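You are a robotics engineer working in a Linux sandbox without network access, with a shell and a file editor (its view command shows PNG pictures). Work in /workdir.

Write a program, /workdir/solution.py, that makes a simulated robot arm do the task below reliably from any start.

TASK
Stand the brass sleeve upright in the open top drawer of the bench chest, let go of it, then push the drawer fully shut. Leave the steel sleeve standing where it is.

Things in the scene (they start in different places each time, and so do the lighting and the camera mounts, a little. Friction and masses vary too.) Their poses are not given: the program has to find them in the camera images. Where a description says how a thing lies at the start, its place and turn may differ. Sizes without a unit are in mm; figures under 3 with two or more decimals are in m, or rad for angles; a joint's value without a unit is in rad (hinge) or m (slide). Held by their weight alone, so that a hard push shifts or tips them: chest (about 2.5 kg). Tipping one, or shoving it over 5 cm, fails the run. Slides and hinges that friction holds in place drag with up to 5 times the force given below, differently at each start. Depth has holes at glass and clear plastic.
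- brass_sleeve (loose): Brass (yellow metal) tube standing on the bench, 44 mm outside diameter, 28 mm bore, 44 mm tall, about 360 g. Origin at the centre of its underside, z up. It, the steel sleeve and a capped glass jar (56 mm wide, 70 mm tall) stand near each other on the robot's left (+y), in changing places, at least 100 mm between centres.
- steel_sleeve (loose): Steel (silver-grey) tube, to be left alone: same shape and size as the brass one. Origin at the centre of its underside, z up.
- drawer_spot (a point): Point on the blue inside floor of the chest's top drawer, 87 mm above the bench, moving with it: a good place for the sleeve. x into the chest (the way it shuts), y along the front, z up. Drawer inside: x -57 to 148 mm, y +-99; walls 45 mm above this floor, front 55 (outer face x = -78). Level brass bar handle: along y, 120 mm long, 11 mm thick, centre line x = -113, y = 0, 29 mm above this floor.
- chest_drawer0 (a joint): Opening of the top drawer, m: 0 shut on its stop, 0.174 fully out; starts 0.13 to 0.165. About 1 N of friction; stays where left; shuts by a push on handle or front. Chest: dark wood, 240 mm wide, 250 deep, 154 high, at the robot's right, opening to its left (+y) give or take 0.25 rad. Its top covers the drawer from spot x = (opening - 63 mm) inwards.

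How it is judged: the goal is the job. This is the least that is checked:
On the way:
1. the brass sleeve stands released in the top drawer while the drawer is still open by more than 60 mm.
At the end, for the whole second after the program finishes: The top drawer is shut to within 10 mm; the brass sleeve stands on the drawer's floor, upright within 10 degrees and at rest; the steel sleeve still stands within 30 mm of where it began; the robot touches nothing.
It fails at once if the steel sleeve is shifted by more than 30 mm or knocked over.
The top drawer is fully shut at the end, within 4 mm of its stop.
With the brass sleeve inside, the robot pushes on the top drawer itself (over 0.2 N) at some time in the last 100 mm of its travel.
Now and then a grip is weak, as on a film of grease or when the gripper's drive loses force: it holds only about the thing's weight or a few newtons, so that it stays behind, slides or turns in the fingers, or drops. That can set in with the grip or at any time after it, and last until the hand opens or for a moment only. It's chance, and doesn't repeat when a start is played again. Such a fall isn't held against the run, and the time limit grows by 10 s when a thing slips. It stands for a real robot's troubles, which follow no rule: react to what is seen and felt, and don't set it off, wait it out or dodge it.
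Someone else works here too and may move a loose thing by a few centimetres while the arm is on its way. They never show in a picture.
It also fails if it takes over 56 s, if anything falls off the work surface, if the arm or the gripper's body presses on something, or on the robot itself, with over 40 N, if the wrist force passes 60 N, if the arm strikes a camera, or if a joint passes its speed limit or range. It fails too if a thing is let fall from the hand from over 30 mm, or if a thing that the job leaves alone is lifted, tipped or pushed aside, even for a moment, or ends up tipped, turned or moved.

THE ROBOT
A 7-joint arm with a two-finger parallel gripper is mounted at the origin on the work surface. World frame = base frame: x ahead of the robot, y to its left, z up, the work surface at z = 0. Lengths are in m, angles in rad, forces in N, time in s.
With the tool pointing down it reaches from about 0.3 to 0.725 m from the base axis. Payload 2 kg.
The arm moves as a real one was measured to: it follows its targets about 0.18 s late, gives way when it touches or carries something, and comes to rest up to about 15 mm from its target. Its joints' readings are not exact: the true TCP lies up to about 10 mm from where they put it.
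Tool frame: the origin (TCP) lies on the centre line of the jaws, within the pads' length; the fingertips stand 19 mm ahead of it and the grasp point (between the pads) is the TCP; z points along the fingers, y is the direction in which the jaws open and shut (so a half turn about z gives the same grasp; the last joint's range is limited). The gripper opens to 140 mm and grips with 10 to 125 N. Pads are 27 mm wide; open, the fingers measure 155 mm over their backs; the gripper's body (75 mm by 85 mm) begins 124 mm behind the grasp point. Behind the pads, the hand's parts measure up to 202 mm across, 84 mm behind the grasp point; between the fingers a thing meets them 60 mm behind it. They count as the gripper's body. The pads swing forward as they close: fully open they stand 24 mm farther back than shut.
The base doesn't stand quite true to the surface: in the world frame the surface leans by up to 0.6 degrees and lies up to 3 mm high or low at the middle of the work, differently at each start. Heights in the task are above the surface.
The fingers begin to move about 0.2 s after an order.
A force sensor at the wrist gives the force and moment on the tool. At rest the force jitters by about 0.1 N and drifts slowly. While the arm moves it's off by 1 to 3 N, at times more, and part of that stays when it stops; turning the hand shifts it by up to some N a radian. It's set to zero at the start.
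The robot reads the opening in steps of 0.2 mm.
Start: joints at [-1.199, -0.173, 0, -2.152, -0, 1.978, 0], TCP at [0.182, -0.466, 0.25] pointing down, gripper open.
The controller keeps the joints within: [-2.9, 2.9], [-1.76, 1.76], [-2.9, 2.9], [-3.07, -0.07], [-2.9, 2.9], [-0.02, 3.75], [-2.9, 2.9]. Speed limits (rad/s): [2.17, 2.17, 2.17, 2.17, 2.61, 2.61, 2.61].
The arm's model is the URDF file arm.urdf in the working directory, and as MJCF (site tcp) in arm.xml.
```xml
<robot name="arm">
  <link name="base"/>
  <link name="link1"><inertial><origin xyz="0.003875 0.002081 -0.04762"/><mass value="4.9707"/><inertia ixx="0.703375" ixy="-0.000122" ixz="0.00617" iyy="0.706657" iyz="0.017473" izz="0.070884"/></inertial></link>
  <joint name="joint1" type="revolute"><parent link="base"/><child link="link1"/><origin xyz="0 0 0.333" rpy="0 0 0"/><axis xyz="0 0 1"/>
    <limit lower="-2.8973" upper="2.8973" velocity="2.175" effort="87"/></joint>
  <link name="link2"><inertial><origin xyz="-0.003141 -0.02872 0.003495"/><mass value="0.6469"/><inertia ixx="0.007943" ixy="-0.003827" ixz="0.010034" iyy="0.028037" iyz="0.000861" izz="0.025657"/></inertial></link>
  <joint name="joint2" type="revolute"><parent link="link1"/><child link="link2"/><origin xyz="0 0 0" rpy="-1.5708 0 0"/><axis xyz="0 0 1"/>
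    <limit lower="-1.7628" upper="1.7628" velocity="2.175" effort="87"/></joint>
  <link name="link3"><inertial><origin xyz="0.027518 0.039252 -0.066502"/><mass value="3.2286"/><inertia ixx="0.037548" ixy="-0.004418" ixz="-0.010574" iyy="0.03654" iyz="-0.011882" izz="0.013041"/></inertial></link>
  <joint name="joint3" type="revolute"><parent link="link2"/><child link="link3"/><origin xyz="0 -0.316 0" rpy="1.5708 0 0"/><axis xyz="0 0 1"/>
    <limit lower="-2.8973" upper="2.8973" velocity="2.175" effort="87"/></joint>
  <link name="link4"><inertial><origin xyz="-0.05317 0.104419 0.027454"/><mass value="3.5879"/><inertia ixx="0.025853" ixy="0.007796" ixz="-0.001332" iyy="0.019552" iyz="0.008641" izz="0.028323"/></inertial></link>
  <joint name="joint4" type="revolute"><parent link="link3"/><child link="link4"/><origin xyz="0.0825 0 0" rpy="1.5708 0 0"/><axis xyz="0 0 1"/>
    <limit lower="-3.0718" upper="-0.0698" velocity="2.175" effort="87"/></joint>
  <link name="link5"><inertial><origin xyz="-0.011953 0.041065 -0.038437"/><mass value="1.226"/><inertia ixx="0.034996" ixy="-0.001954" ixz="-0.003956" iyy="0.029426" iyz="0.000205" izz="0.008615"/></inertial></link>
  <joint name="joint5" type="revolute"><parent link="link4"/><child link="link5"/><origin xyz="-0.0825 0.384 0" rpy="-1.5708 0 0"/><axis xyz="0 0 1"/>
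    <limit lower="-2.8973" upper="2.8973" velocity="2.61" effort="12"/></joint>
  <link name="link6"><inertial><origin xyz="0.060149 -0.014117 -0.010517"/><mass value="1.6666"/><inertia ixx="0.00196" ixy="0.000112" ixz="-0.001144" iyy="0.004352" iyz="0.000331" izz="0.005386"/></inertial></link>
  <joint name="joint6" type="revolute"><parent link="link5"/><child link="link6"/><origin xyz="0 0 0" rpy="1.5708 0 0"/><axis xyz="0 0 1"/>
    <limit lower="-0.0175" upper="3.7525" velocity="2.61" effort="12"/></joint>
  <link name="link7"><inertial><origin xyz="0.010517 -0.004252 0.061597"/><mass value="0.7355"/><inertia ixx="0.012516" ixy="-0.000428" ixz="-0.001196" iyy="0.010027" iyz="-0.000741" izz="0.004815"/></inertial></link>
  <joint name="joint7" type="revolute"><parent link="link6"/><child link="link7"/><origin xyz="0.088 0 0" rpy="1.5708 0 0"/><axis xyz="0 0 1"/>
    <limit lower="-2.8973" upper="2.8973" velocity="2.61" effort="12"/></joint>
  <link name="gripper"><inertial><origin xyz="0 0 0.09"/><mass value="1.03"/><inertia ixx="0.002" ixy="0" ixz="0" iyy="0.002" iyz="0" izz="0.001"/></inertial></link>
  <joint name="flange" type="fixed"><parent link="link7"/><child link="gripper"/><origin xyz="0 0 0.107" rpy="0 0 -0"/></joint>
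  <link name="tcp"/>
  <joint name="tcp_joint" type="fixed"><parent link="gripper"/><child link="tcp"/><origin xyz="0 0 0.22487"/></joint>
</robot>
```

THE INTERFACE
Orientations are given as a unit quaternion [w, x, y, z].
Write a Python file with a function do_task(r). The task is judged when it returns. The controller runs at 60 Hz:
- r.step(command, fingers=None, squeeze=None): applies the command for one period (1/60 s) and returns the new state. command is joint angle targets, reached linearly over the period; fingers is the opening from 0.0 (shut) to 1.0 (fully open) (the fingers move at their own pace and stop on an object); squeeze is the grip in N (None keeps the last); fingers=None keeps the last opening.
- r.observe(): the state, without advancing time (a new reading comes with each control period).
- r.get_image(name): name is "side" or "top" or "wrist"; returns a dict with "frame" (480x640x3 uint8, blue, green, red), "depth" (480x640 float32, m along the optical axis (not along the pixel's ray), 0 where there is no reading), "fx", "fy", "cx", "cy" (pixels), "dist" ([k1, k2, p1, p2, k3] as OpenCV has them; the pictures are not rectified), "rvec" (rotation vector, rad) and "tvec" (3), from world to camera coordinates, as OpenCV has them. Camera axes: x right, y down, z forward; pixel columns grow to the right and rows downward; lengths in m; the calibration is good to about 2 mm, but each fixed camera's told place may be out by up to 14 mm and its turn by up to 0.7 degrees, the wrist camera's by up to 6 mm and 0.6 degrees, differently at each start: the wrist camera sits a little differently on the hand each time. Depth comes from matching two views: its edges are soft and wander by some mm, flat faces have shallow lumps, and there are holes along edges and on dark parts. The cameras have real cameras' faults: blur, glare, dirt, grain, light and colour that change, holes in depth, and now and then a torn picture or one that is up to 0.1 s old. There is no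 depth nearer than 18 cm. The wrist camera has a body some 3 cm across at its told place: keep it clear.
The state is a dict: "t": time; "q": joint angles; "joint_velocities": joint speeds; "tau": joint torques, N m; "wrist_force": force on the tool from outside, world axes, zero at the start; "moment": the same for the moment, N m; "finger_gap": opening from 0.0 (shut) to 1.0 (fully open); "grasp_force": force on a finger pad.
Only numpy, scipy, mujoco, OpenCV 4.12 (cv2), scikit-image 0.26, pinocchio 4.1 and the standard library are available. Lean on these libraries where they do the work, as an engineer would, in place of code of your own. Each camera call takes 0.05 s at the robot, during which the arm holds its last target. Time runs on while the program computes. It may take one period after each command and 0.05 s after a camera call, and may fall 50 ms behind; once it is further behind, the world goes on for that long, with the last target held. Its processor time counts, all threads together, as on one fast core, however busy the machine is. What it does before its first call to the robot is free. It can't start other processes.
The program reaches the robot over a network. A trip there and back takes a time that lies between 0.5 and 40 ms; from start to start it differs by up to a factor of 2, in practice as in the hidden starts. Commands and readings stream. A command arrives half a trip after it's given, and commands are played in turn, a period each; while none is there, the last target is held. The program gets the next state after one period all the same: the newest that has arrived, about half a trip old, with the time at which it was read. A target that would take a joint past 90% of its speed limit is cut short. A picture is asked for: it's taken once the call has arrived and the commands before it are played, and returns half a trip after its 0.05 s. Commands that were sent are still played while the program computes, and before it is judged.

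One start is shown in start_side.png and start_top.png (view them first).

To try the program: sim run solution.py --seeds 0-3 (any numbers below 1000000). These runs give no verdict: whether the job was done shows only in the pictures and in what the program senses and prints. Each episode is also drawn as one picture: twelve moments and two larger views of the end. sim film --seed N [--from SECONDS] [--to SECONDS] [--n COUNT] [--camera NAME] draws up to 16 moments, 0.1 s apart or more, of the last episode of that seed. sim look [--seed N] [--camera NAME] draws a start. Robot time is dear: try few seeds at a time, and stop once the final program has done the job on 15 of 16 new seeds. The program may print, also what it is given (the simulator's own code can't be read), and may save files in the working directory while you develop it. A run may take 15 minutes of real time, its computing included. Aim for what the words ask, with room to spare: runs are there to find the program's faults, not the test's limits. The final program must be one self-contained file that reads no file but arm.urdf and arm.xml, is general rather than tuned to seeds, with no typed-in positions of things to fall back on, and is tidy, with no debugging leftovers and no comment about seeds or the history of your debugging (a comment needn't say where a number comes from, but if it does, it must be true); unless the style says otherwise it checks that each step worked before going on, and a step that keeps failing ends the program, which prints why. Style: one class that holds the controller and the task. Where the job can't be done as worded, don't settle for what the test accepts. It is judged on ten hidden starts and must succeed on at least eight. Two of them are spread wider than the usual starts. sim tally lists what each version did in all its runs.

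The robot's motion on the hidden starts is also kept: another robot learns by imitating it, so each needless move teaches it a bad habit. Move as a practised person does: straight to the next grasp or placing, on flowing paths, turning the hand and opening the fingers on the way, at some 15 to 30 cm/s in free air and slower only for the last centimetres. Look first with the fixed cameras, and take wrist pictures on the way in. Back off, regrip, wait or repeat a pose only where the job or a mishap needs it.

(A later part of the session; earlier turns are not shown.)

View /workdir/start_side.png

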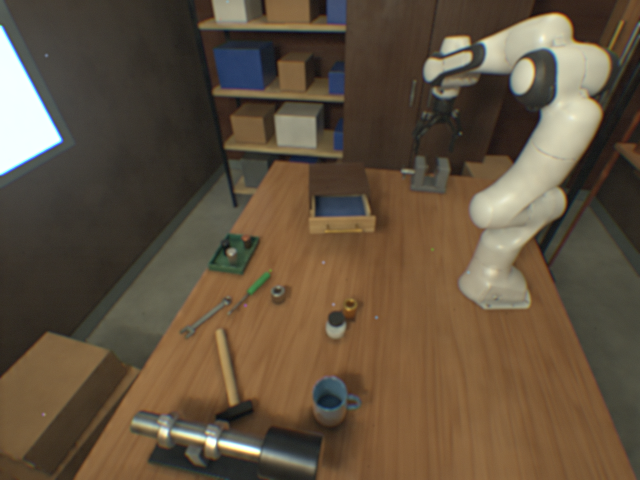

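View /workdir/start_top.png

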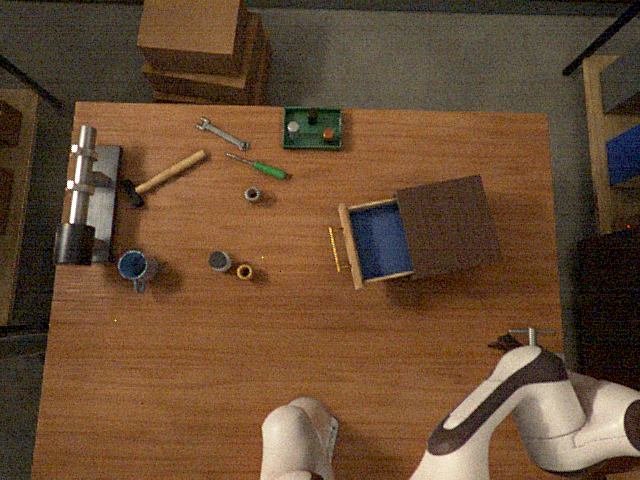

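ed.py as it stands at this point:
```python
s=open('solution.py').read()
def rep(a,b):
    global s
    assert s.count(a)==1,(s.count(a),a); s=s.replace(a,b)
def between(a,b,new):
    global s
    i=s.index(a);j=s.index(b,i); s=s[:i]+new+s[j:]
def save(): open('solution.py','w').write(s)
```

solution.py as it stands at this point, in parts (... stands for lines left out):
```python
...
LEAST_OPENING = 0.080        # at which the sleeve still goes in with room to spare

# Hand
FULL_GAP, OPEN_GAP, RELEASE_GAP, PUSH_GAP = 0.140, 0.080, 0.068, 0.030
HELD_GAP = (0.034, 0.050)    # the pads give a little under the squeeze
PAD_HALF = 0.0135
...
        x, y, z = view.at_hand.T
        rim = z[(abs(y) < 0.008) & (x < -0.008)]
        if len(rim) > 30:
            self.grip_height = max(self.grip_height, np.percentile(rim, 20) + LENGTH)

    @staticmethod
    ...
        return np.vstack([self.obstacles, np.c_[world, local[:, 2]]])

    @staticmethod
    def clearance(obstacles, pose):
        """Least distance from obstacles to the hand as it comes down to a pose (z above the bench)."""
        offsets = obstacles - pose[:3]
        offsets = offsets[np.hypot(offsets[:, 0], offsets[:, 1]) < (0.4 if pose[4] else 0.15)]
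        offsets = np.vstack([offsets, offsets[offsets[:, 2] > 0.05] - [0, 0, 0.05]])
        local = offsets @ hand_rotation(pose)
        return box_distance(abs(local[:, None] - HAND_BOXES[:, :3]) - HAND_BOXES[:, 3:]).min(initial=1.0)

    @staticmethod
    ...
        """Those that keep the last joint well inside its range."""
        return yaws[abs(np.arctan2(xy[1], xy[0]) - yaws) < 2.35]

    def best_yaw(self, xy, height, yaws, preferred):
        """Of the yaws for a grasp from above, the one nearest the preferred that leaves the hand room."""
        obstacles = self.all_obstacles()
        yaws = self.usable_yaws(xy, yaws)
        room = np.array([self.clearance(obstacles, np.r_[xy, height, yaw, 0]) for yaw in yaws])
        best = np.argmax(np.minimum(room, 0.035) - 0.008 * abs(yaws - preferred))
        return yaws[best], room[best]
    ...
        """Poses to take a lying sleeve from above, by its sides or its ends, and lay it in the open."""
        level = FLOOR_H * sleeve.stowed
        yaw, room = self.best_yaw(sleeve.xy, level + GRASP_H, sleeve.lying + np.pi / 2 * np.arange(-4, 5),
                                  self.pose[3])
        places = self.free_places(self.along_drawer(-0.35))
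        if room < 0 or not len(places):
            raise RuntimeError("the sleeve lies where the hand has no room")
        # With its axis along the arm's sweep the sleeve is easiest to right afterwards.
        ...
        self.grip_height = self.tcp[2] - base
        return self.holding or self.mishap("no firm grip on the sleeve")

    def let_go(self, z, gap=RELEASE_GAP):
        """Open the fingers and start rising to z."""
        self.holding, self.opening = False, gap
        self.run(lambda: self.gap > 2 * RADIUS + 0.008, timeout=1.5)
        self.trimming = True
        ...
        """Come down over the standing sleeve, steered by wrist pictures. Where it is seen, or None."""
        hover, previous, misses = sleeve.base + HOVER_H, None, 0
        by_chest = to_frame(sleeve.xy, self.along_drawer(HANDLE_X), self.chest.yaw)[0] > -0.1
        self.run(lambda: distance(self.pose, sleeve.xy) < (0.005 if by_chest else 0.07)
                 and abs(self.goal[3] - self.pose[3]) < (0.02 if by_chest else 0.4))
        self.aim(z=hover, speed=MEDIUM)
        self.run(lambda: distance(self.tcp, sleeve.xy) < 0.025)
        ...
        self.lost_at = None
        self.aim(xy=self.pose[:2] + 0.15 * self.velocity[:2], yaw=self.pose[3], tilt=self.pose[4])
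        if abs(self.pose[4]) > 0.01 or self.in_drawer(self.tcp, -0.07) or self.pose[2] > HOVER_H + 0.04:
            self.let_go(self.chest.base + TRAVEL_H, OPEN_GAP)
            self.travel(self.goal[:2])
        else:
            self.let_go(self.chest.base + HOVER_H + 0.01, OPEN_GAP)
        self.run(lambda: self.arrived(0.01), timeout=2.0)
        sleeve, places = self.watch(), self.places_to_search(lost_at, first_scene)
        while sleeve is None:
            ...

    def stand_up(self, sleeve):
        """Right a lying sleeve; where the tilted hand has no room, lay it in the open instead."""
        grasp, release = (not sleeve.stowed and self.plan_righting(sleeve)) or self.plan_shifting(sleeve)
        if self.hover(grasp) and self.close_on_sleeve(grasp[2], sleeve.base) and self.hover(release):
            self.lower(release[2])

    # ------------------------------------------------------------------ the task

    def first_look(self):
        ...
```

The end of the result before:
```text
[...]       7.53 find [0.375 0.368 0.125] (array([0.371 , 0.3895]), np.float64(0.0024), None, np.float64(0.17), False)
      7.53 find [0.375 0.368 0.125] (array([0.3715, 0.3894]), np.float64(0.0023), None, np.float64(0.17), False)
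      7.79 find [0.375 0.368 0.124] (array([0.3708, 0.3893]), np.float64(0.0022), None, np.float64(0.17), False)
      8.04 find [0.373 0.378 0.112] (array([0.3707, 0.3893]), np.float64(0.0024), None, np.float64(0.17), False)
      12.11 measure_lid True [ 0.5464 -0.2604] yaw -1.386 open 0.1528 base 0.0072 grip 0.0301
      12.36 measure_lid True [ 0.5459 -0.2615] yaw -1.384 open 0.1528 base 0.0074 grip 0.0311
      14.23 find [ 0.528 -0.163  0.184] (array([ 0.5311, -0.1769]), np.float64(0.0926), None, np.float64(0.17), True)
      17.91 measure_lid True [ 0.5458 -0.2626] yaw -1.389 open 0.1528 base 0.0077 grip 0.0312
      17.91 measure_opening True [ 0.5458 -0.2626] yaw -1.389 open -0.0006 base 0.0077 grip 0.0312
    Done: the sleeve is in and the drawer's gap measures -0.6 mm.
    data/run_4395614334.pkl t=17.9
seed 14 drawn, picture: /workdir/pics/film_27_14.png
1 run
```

```bash
cd /workdir; python3 - <<'E'
from ed import *
rep("FULL_GAP, OPEN_GAP, RELEASE_GAP, PUSH_GAP = 0.140, 0.080, 0.068, 0.030","FULL_GAP, OPEN_GAP, RELEASE_GAP, TIGHT_GAP, PUSH_GAP = 0.140, 0.080, 0.068, 0.057, 0.030")
rep("def clearance(obstacles, pose):","def clearance(obstacles, pose, gap=OPEN_GAP):")
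rep("""        return box_distance(abs(local[:, None] - HAND_BOXES[:, :3]) - HAND_BOXES[:, 3:]).min(initial=1.0)""","""        sizes = HAND_BOXES[:, 3:].copy()
        sizes[:3, 1] += (gap - OPEN_GAP) / 2
        return box_distance(abs(local[:, None] - HAND_BOXES[:, :3]) - sizes).min(initial=1.0)""")
rep("def best_yaw(self, xy, height, yaws, preferred):","def best_yaw(self, xy, height, yaws, preferred, gap=OPEN_GAP):")
rep("np.r_[xy, height, yaw, 0]) for yaw","np.r_[xy, height, yaw, 0], gap) for yaw")
rep("""                                  self.pose[3])
        places =""","""                                  self.pose[3], TIGHT_GAP)
        places =""")
rep("        if room < 0 or not len(places):","        if room < -0.003 or not len(places):")
rep("self.grip_height = max(self.grip_height, np.percentile(rim, 20) + LENGTH)","self.grip_height = np.clip(np.percentile(rim, 20) + LENGTH, self.grip_height, LENGTH + 0.019)")
rep("(0.005 if by_chest else 0.07)","(0.045 if by_chest else 0.07)")
rep("(0.02 if by_chest else 0.4)","(0.1 if by_chest else 0.4)")
between("        grasp, release = (not","    # ------------------------------------------------------------------ the task",'''        plan = None if sleeve.stowed else self.plan_righting(sleeve)
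        grasp, release = plan or self.plan_shifting(sleeve)
        self.opening = OPEN_GAP if plan else TIGHT_GAP
        self.hover(grasp)
        if not plan:
            seen = self.find_sleeve(self.look(), sleeve.xy, 0.03, may_lie=True, known=sleeve)
            self.aim(xy=(seen or sleeve).xy)
        if self.close_on_sleeve(grasp[2], sleeve.base) and self.hover(release):
            self.lower(release[2])

''')
rep("""            self.let_go(self.chest.base + TRAVEL_H, OPEN_GAP)
            self.travel(self.goal[:2])
        else:
            self.let_go(self.chest.base + HOVER_H + 0.01, OPEN_GAP)
""","""            self.let_go(self.chest.base + TRAVEL_H)
            self.travel(self.goal[:2])
        else:
            self.let_go(self.chest.base + HOVER_H + 0.01)
""")
rep("def let_go(self, z, gap=RELEASE_GAP):","def let_go(self, z):")
rep("self.holding, self.opening = False, gap","self.holding, self.opening = False, max(self.opening, RELEASE_GAP) if self.opening != TIGHT_GAP else TIGHT_GAP")
rep("self.holding, self.opening = False, max(self.opening, RELEASE_GAP) if self.opening != TIGHT_GAP else TIGHT_GAP","self.holding, self.opening = False, self.opening or RELEASE_GAP")
rep('''"""Open the fingers and start rising to z."""''','''"""Open the fingers, if they are shut, and start rising to z."""''')
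save()
E
(echo "MODES=['drawer']"; cat inj_drop.py) > i.py; python3 mk.py i.py; sim run dev.py --seeds 13 | grep -vE "measure_grip|lid False"; python3 mk.py;  sim run dev.py --seeds 15-20 | grep -vE "measure_grip|lid False"
```

```text
seed 13: stopped at 38.62 s: the program stopped with an error, or used up its computing time (38.62 s, 0.08 s of it while the program computed)
  peaks (forces smoothed over 0.04 s; joint_speed as a share of its limit): {'wrist_N': 12.25, 'joint_speed': 0.56}; upsets: ['brass_sleeve was moved 32 mm at 2.4 s']
  printed:
    Traceback (most recent call last):
      File "/workdir/dev.py", line 1036, in do_task
        name='data/run_%d.pkl'%(time.time_ns()//1000%10**10);print(name,'t=%.1f'%c.state['t']);pickle.dump((R.L,R.I),open(name,'wb'))
                                                                                               ~~~~~~~~~~~^^^^^^^^^^^^^^^^^^^^^^^^^^^
    OSError: [Errno 27] File too large
    mode drawer
      3.12 find [0.607 0.041 0.209] (array([0.5981, 0.017 ]), np.float64(0.0066), None, np.float64(0.19), False)
      3.38 find [0.62  0.056 0.178] (array([0.5992, 0.0168]), np.float64(0.0071), None, np.float64(0.19), False)
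      3.62 find [0.617 0.043 0.152] (array([0.5983, 0.0172]), np.float64(0.0071), None, np.float64(0.19), False)
      3.88 find [0.606 0.027 0.128] (array([0.598 , 0.0171]), np.float64(0.007), None, np.float64(0.19), False)
      6.84 measure_lid True [ 0.6316 -0.2253] yaw -1.685 open 0.1311 base 0.0083 grip 0.0304
      7.09 measure_lid True [ 0.6313 -0.2262] yaw -1.688 open 0.1311 base 0.0080 grip 0.0304
    7.4 s: the sleeve slipped from the fingers
      8.16 measure_lid True [ 0.6312 -0.2271] yaw -1.694 open 0.1311 base 0.0079 grip 0.0630
      8.16 find [ 0.64  -0.158  0.203] None
      8.36 measure_lid True [ 0.6312 -0.2274] yaw -1.697 open 0.1311 base 0.0080 grip 0.0630
      8.36 find [ 0.639 -0.158  0.212] None
      9.32 measure_lid True [ 0.632  -0.2253] yaw -1.689 open 0.1311 base 0.0079 grip 0.0630
      9.32 find [ 0.652 -0.072  0.214] (array([ 0.7089, -0.157 ]), np.float64(0.0943), np.float64(2.854946099949535), np.float64(0.21), True)
      9.53 find [ 0.652 -0.063  0.213] (array([ 0.7093, -0.1567]), np.float64(0.0942), np.float64(2.835004609263487), np.float64(0.2), True)
      11.27 find [ 0.71  -0.157  0.213] (array([ 0.7095, -0.1557]), np.float64(0.0933), np.float64(2.847889743817931), np.float64(0.21), True)
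      17.65 find [0.407 0.1   0.118] (array([0.4096, 0.1005]), np.float64(0.0059), np.float64(1.799698551982017), np.float64(0.21), False)
      17.85 find [0.406 0.099 0.124] (array([0.4095, 0.1002]), np.float64(0.006), np.float64(1.7991826716266552), np.float64(0.21), False)
      28.43 find [0.406 0.096 0.213] (array([0.4162, 0.109 ]), np.float64(0.0066), None, np.float64(0.18), False)
      28.63 find [0.407 0.095 0.213] (array([0.4161, 0.1097]), np.float64(0.0066), None, np.float64(0.18), False)
      28.63 find [0.407 0.095 0.213] (array([0.4163, 0.1098]), np.float64(0.0065), None, np.float64(0.18), False)
      28.89 find [0.407 0.095 0.213] (array([0.4155, 0.11  ]), np.float64(0.0066), None, np.float64(0.18), False)
      29.15 find [0.411 0.105 0.195] (array([0.4165, 0.1093]), np.float64(0.0068), None, np.float64(0.18), False)
      29.41 find [0.416 0.109 0.168] (array([0.4164, 0.1096]), np.float64(0.0068), None, np.float64(0.18), False)
      29.67 find [0.417 0.11  0.139] (array([0.4158, 0.11  ]), np.float64(0.0068), None, np.float64(0.18), False)
      32.85 measure_lid True [ 0.6315 -0.2268] yaw -1.689 open 0.1311 base 0.0083 grip 0.0303
      33.10 measure_lid True [ 0.6314 -0.2276] yaw -1.693 open 0.1311 base 0.0080 grip 0.0317
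      35.08 find [ 0.641 -0.151  0.183] (array([ 0.6416, -0.1594]), np.float64(0.094), None, np.float64(0.16), True)
      38.55 measure_lid True [ 0.6311 -0.227 ] yaw -1.695 open 0.1311 base 0.0080 grip 0.0317
      38.55 measure_opening True [ 0.6311 -0.227 ] yaw -1.695 open -0.0013 base 0.0080 grip 0.0317
    Done: the sleeve is in and the drawer's gap measures -1.3 mm.
    data/run_4486400137.pkl t=38.5
seed 13 drawn, picture: /workdir/pics/film_28_13.png
1 run
seed 15: ran (15.67 s, 0.09 s of it while the program computed)
  peaks (forces smoothed over 0.04 s; joint_speed as a share of its limit): {'wrist_N': 7.4, 'joint_speed': 0.33}
  printed:
      3.83 find [0.43  0.34  0.181] (array([0.4475, 0.3591]), np.float64(0.0104), None, np.float64(0.15), False)
      4.08 find [0.437 0.359 0.149] (array([0.4473, 0.3581]), np.float64(0.01), None, np.float64(0.14), False)
      4.33 find [0.446 0.36  0.128] (array([0.4464, 0.3582]), np.float64(0.0098), None, np.float64(0.15), False)
      8.62 measure_lid True [ 0.5475 -0.3953] yaw -1.798 open 0.1506 base 0.0049 grip 0.0295
      8.88 measure_lid True [ 0.5467 -0.396 ] yaw -1.797 open 0.1506 base 0.0048 grip 0.0300
      10.78 find [ 0.569 -0.302  0.18 ] (array([ 0.57  , -0.3113]), np.float64(0.0928), None, np.float64(0.11), True)
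      14.31 measure_lid True [ 0.546  -0.3962] yaw -1.797 open 0.1506 base 0.0047 grip 0.0300
      14.31 measure_opening True [ 0.546  -0.3962] yaw -1.797 open -0.0007 base 0.0047 grip 0.0300
    Done: the sleeve is in and the drawer's gap measures -0.7 mm.
    data/run_4511871686.pkl t=14.3
seed 16: ran (15.52 s, 0.09 s of it while the program computed)
  peaks (forces smoothed over 0.04 s; joint_speed as a share of its limit): {'wrist_N': 7.05, 'joint_speed': 0.33}; upsets: ['brass_sleeve was moved 20 mm at 3.2 s']
  printed:
      3.80 find [0.53  0.299 0.189] (array([0.5812, 0.331 ]), np.float64(0.0084), None, np.float64(0.16), False)
      4.05 find [0.541 0.318 0.157] (array([0.581 , 0.3309]), np.float64(0.0084), None, np.float64(0.16), False)
      4.31 find [0.567 0.327 0.132] (array([0.5806, 0.3312]), np.float64(0.0084), None, np.float64(0.18), False)
      8.48 measure_lid True [ 0.557  -0.3595] yaw -1.645 open 0.1524 base 0.0119 grip 0.0291
      8.74 measure_lid True [ 0.5566 -0.3603] yaw -1.650 open 0.1524 base 0.0120 grip 0.0291
      10.64 find [ 0.565 -0.262  0.188] (array([ 0.5651, -0.2727]), np.float64(0.0976), None, np.float64(0.17), True)
      14.17 measure_lid True [ 0.5562 -0.3603] yaw -1.649 open 0.1524 base 0.0121 grip 0.0291
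      14.17 measure_opening True [ 0.5562 -0.3603] yaw -1.649 open -0.0008 base 0.0121 grip 0.0291
    Done: the sleeve is in and the drawer's gap measures -0.8 mm.
    data/run_4511488169.pkl t=14.2
seed 17: ran (15.42 s, 0.09 s of it while the program computed)
  peaks (forces smoothed over 0.04 s; joint_speed as a share of its limit): {'wrist_N': 8.53, 'joint_speed': 0.35}
  printed:
      3.81 find [0.387 0.344 0.18 ] (array([0.414 , 0.3572]), np.float64(0.0127), None, np.float64(0.22), False)
      4.07 find [0.391 0.366 0.147] (array([0.4134, 0.3571]), np.float64(0.0126), None, np.float64(0.23), False)
      4.33 find [0.408 0.361 0.13 ] (array([0.4134, 0.357 ]), np.float64(0.0124), None, np.float64(0.22), False)
      8.47 measure_lid True [ 0.5582 -0.31  ] yaw -1.638 open 0.1394 base 0.0089 grip 0.0292
      8.72 measure_lid True [ 0.5579 -0.3109] yaw -1.641 open 0.1394 base 0.0089 grip 0.0292
      10.62 find [ 0.565 -0.224  0.185] (array([ 0.565 , -0.2352]), np.float64(0.0957), None, np.float64(0.23), True)
      14.06 measure_lid True [ 0.5575 -0.3114] yaw -1.638 open 0.1394 base 0.0088 grip 0.0292
      14.06 measure_opening True [ 0.5575 -0.3114] yaw -1.638 open -0.0010 base 0.0088 grip 0.0292
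    Done: the sleeve is in and the drawer's gap measures -1.0 mm.
    data/run_4512367316.pkl t=14.1
seed 18: ran (14.91 s, 0.09 s of it while the program computed)
  peaks (forces smoothed over 0.04 s; joint_speed as a share of its limit): {'wrist_N': 6.59, 'joint_speed': 0.42}; upsets: ['brass_sleeve was moved 35 mm at 3.4 s']
  printed:
      3.80 find [0.662 0.219 0.175] (array([0.7105, 0.2459]), np.float64(0.0152), None, np.float64(0.17), False)
      4.05 find [0.676 0.235 0.144] (array([0.7109, 0.2466]), np.float64(0.0152), None, np.float64(0.18), False)
      4.30 find [0.701 0.241 0.13 ] (array([0.7105, 0.247 ]), np.float64(0.0151), None, np.float64(0.17), False)
      4.55 find [0.711 0.246 0.125] (array([0.7098, 0.2464]), np.float64(0.0148), None, np.float64(0.13), False)
      7.89 measure_lid True [ 0.5541 -0.2607] yaw -1.781 open 0.1630 base 0.0118 grip 0.0290
      8.15 measure_lid True [ 0.5543 -0.2615] yaw -1.779 open 0.1630 base 0.0118 grip 0.0314
      10.01 find [ 0.577 -0.154  0.187] (array([ 0.5757, -0.1651]), np.float64(0.0985), None, np.float64(0.15), True)
      13.54 measure_lid True [ 0.5528 -0.2624] yaw -1.781 open 0.1630 base 0.0118 grip 0.0314
      13.54 measure_opening True [ 0.5528 -0.2624] yaw -1.781 open -0.0013 base 0.0118 grip 0.0314
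    Done: the sleeve is in and the drawer's gap measures -1.3 mm.
    data/run_4511550267.pkl t=13.5
seed 19: ran (14.44 s, 0.07 s of it while the program computed)
  peaks (forces smoothed over 0.04 s; joint_speed as a share of its limit): {'wrist_N': 7.8, 'joint_speed': 0.43}
  printed:
      3.78 find [0.668 0.22  0.173] (array([0.6782, 0.2212]), np.float64(0.008), None, np.float64(0.25), False)
      4.04 find [0.68  0.233 0.139] (array([0.6782, 0.2209]), np.float64(0.0081), None, np.float64(0.25), False)
      4.30 find [0.681 0.223 0.114] (array([0.6776, 0.2213]), np.float64(0.008), None, np.float64(0.25), False)
      7.38 measure_lid True [ 0.5186 -0.1972] yaw -1.796 open 0.1428 base 0.0044 grip 0.0293
      7.62 measure_lid True [ 0.5183 -0.1981] yaw -1.800 open 0.1428 base 0.0045 grip 0.0293
      9.53 find [ 0.539 -0.112  0.18 ] (array([ 0.537 , -0.1229]), np.float64(0.0911), None, np.float64(0.22), True)
      13.07 measure_lid True [ 0.5177 -0.1986] yaw -1.799 open 0.1428 base 0.0044 grip 0.0293
      13.07 measure_opening True [ 0.5177 -0.1986] yaw -1.799 open -0.0007 base 0.0044 grip 0.0293
    Done: the sleeve is in and the drawer's gap measures -0.7 mm.
    data/run_4531547278.pkl t=13.1
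seed 20: ran (14.72 s, 0.07 s of it while the program computed)
  peaks (forces smoothed over 0.04 s; joint_speed as a share of its limit): {'wrist_N': 8.94, 'joint_speed': 0.35}; upsets: ['brass_sleeve was moved 26 mm at 2.7 s']
  printed:
      3.35 find [0.55  0.152 0.185] (array([0.5548, 0.1963]), np.float64(0.0061), None, np.float64(0.23), False)
      3.60 find [0.56  0.171 0.154] (array([0.5538, 0.1967]), np.float64(0.0059), None, np.float64(0.23), False)
      3.86 find [0.558 0.192 0.13 ] (array([0.5543, 0.1959]), np.float64(0.0059), None, np.float64(0.23), False)
      7.60 measure_lid True [ 0.534  -0.3698] yaw -1.555 open 0.1455 base 0.0102 grip 0.0288
      7.86 measure_lid True [ 0.5333 -0.3713] yaw -1.554 open 0.1455 base 0.0105 grip 0.0288
      9.76 find [ 0.532 -0.278  0.186] (array([ 0.5336, -0.2894]), np.float64(0.0962), None, np.float64(0.22), True)
      13.36 measure_lid True [ 0.5331 -0.3716] yaw -1.561 open 0.1455 base 0.0106 grip 0.0288
      13.36 measure_opening True [ 0.5331 -0.3716] yaw -1.561 open -0.0006 base 0.0106 grip 0.0288
    Done: the sleeve is in and the drawer's gap measures -0.6 mm.
    data/run_4532468922.pkl t=13.4
seed 15 drawn, picture: /workdir/pics/film_34_15.png
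seed 16 drawn, picture: /workdir/pics/film_34_16.png
seed 17 drawn, picture: /workdir/pics/film_34_17.png
seed 18 drawn, picture: /workdir/pics/film_34_18.png
seed 19 drawn, picture: /workdir/pics/film_34_19.png
seed 20 drawn, picture: /workdir/pics/film_34_20.png
6 run
```

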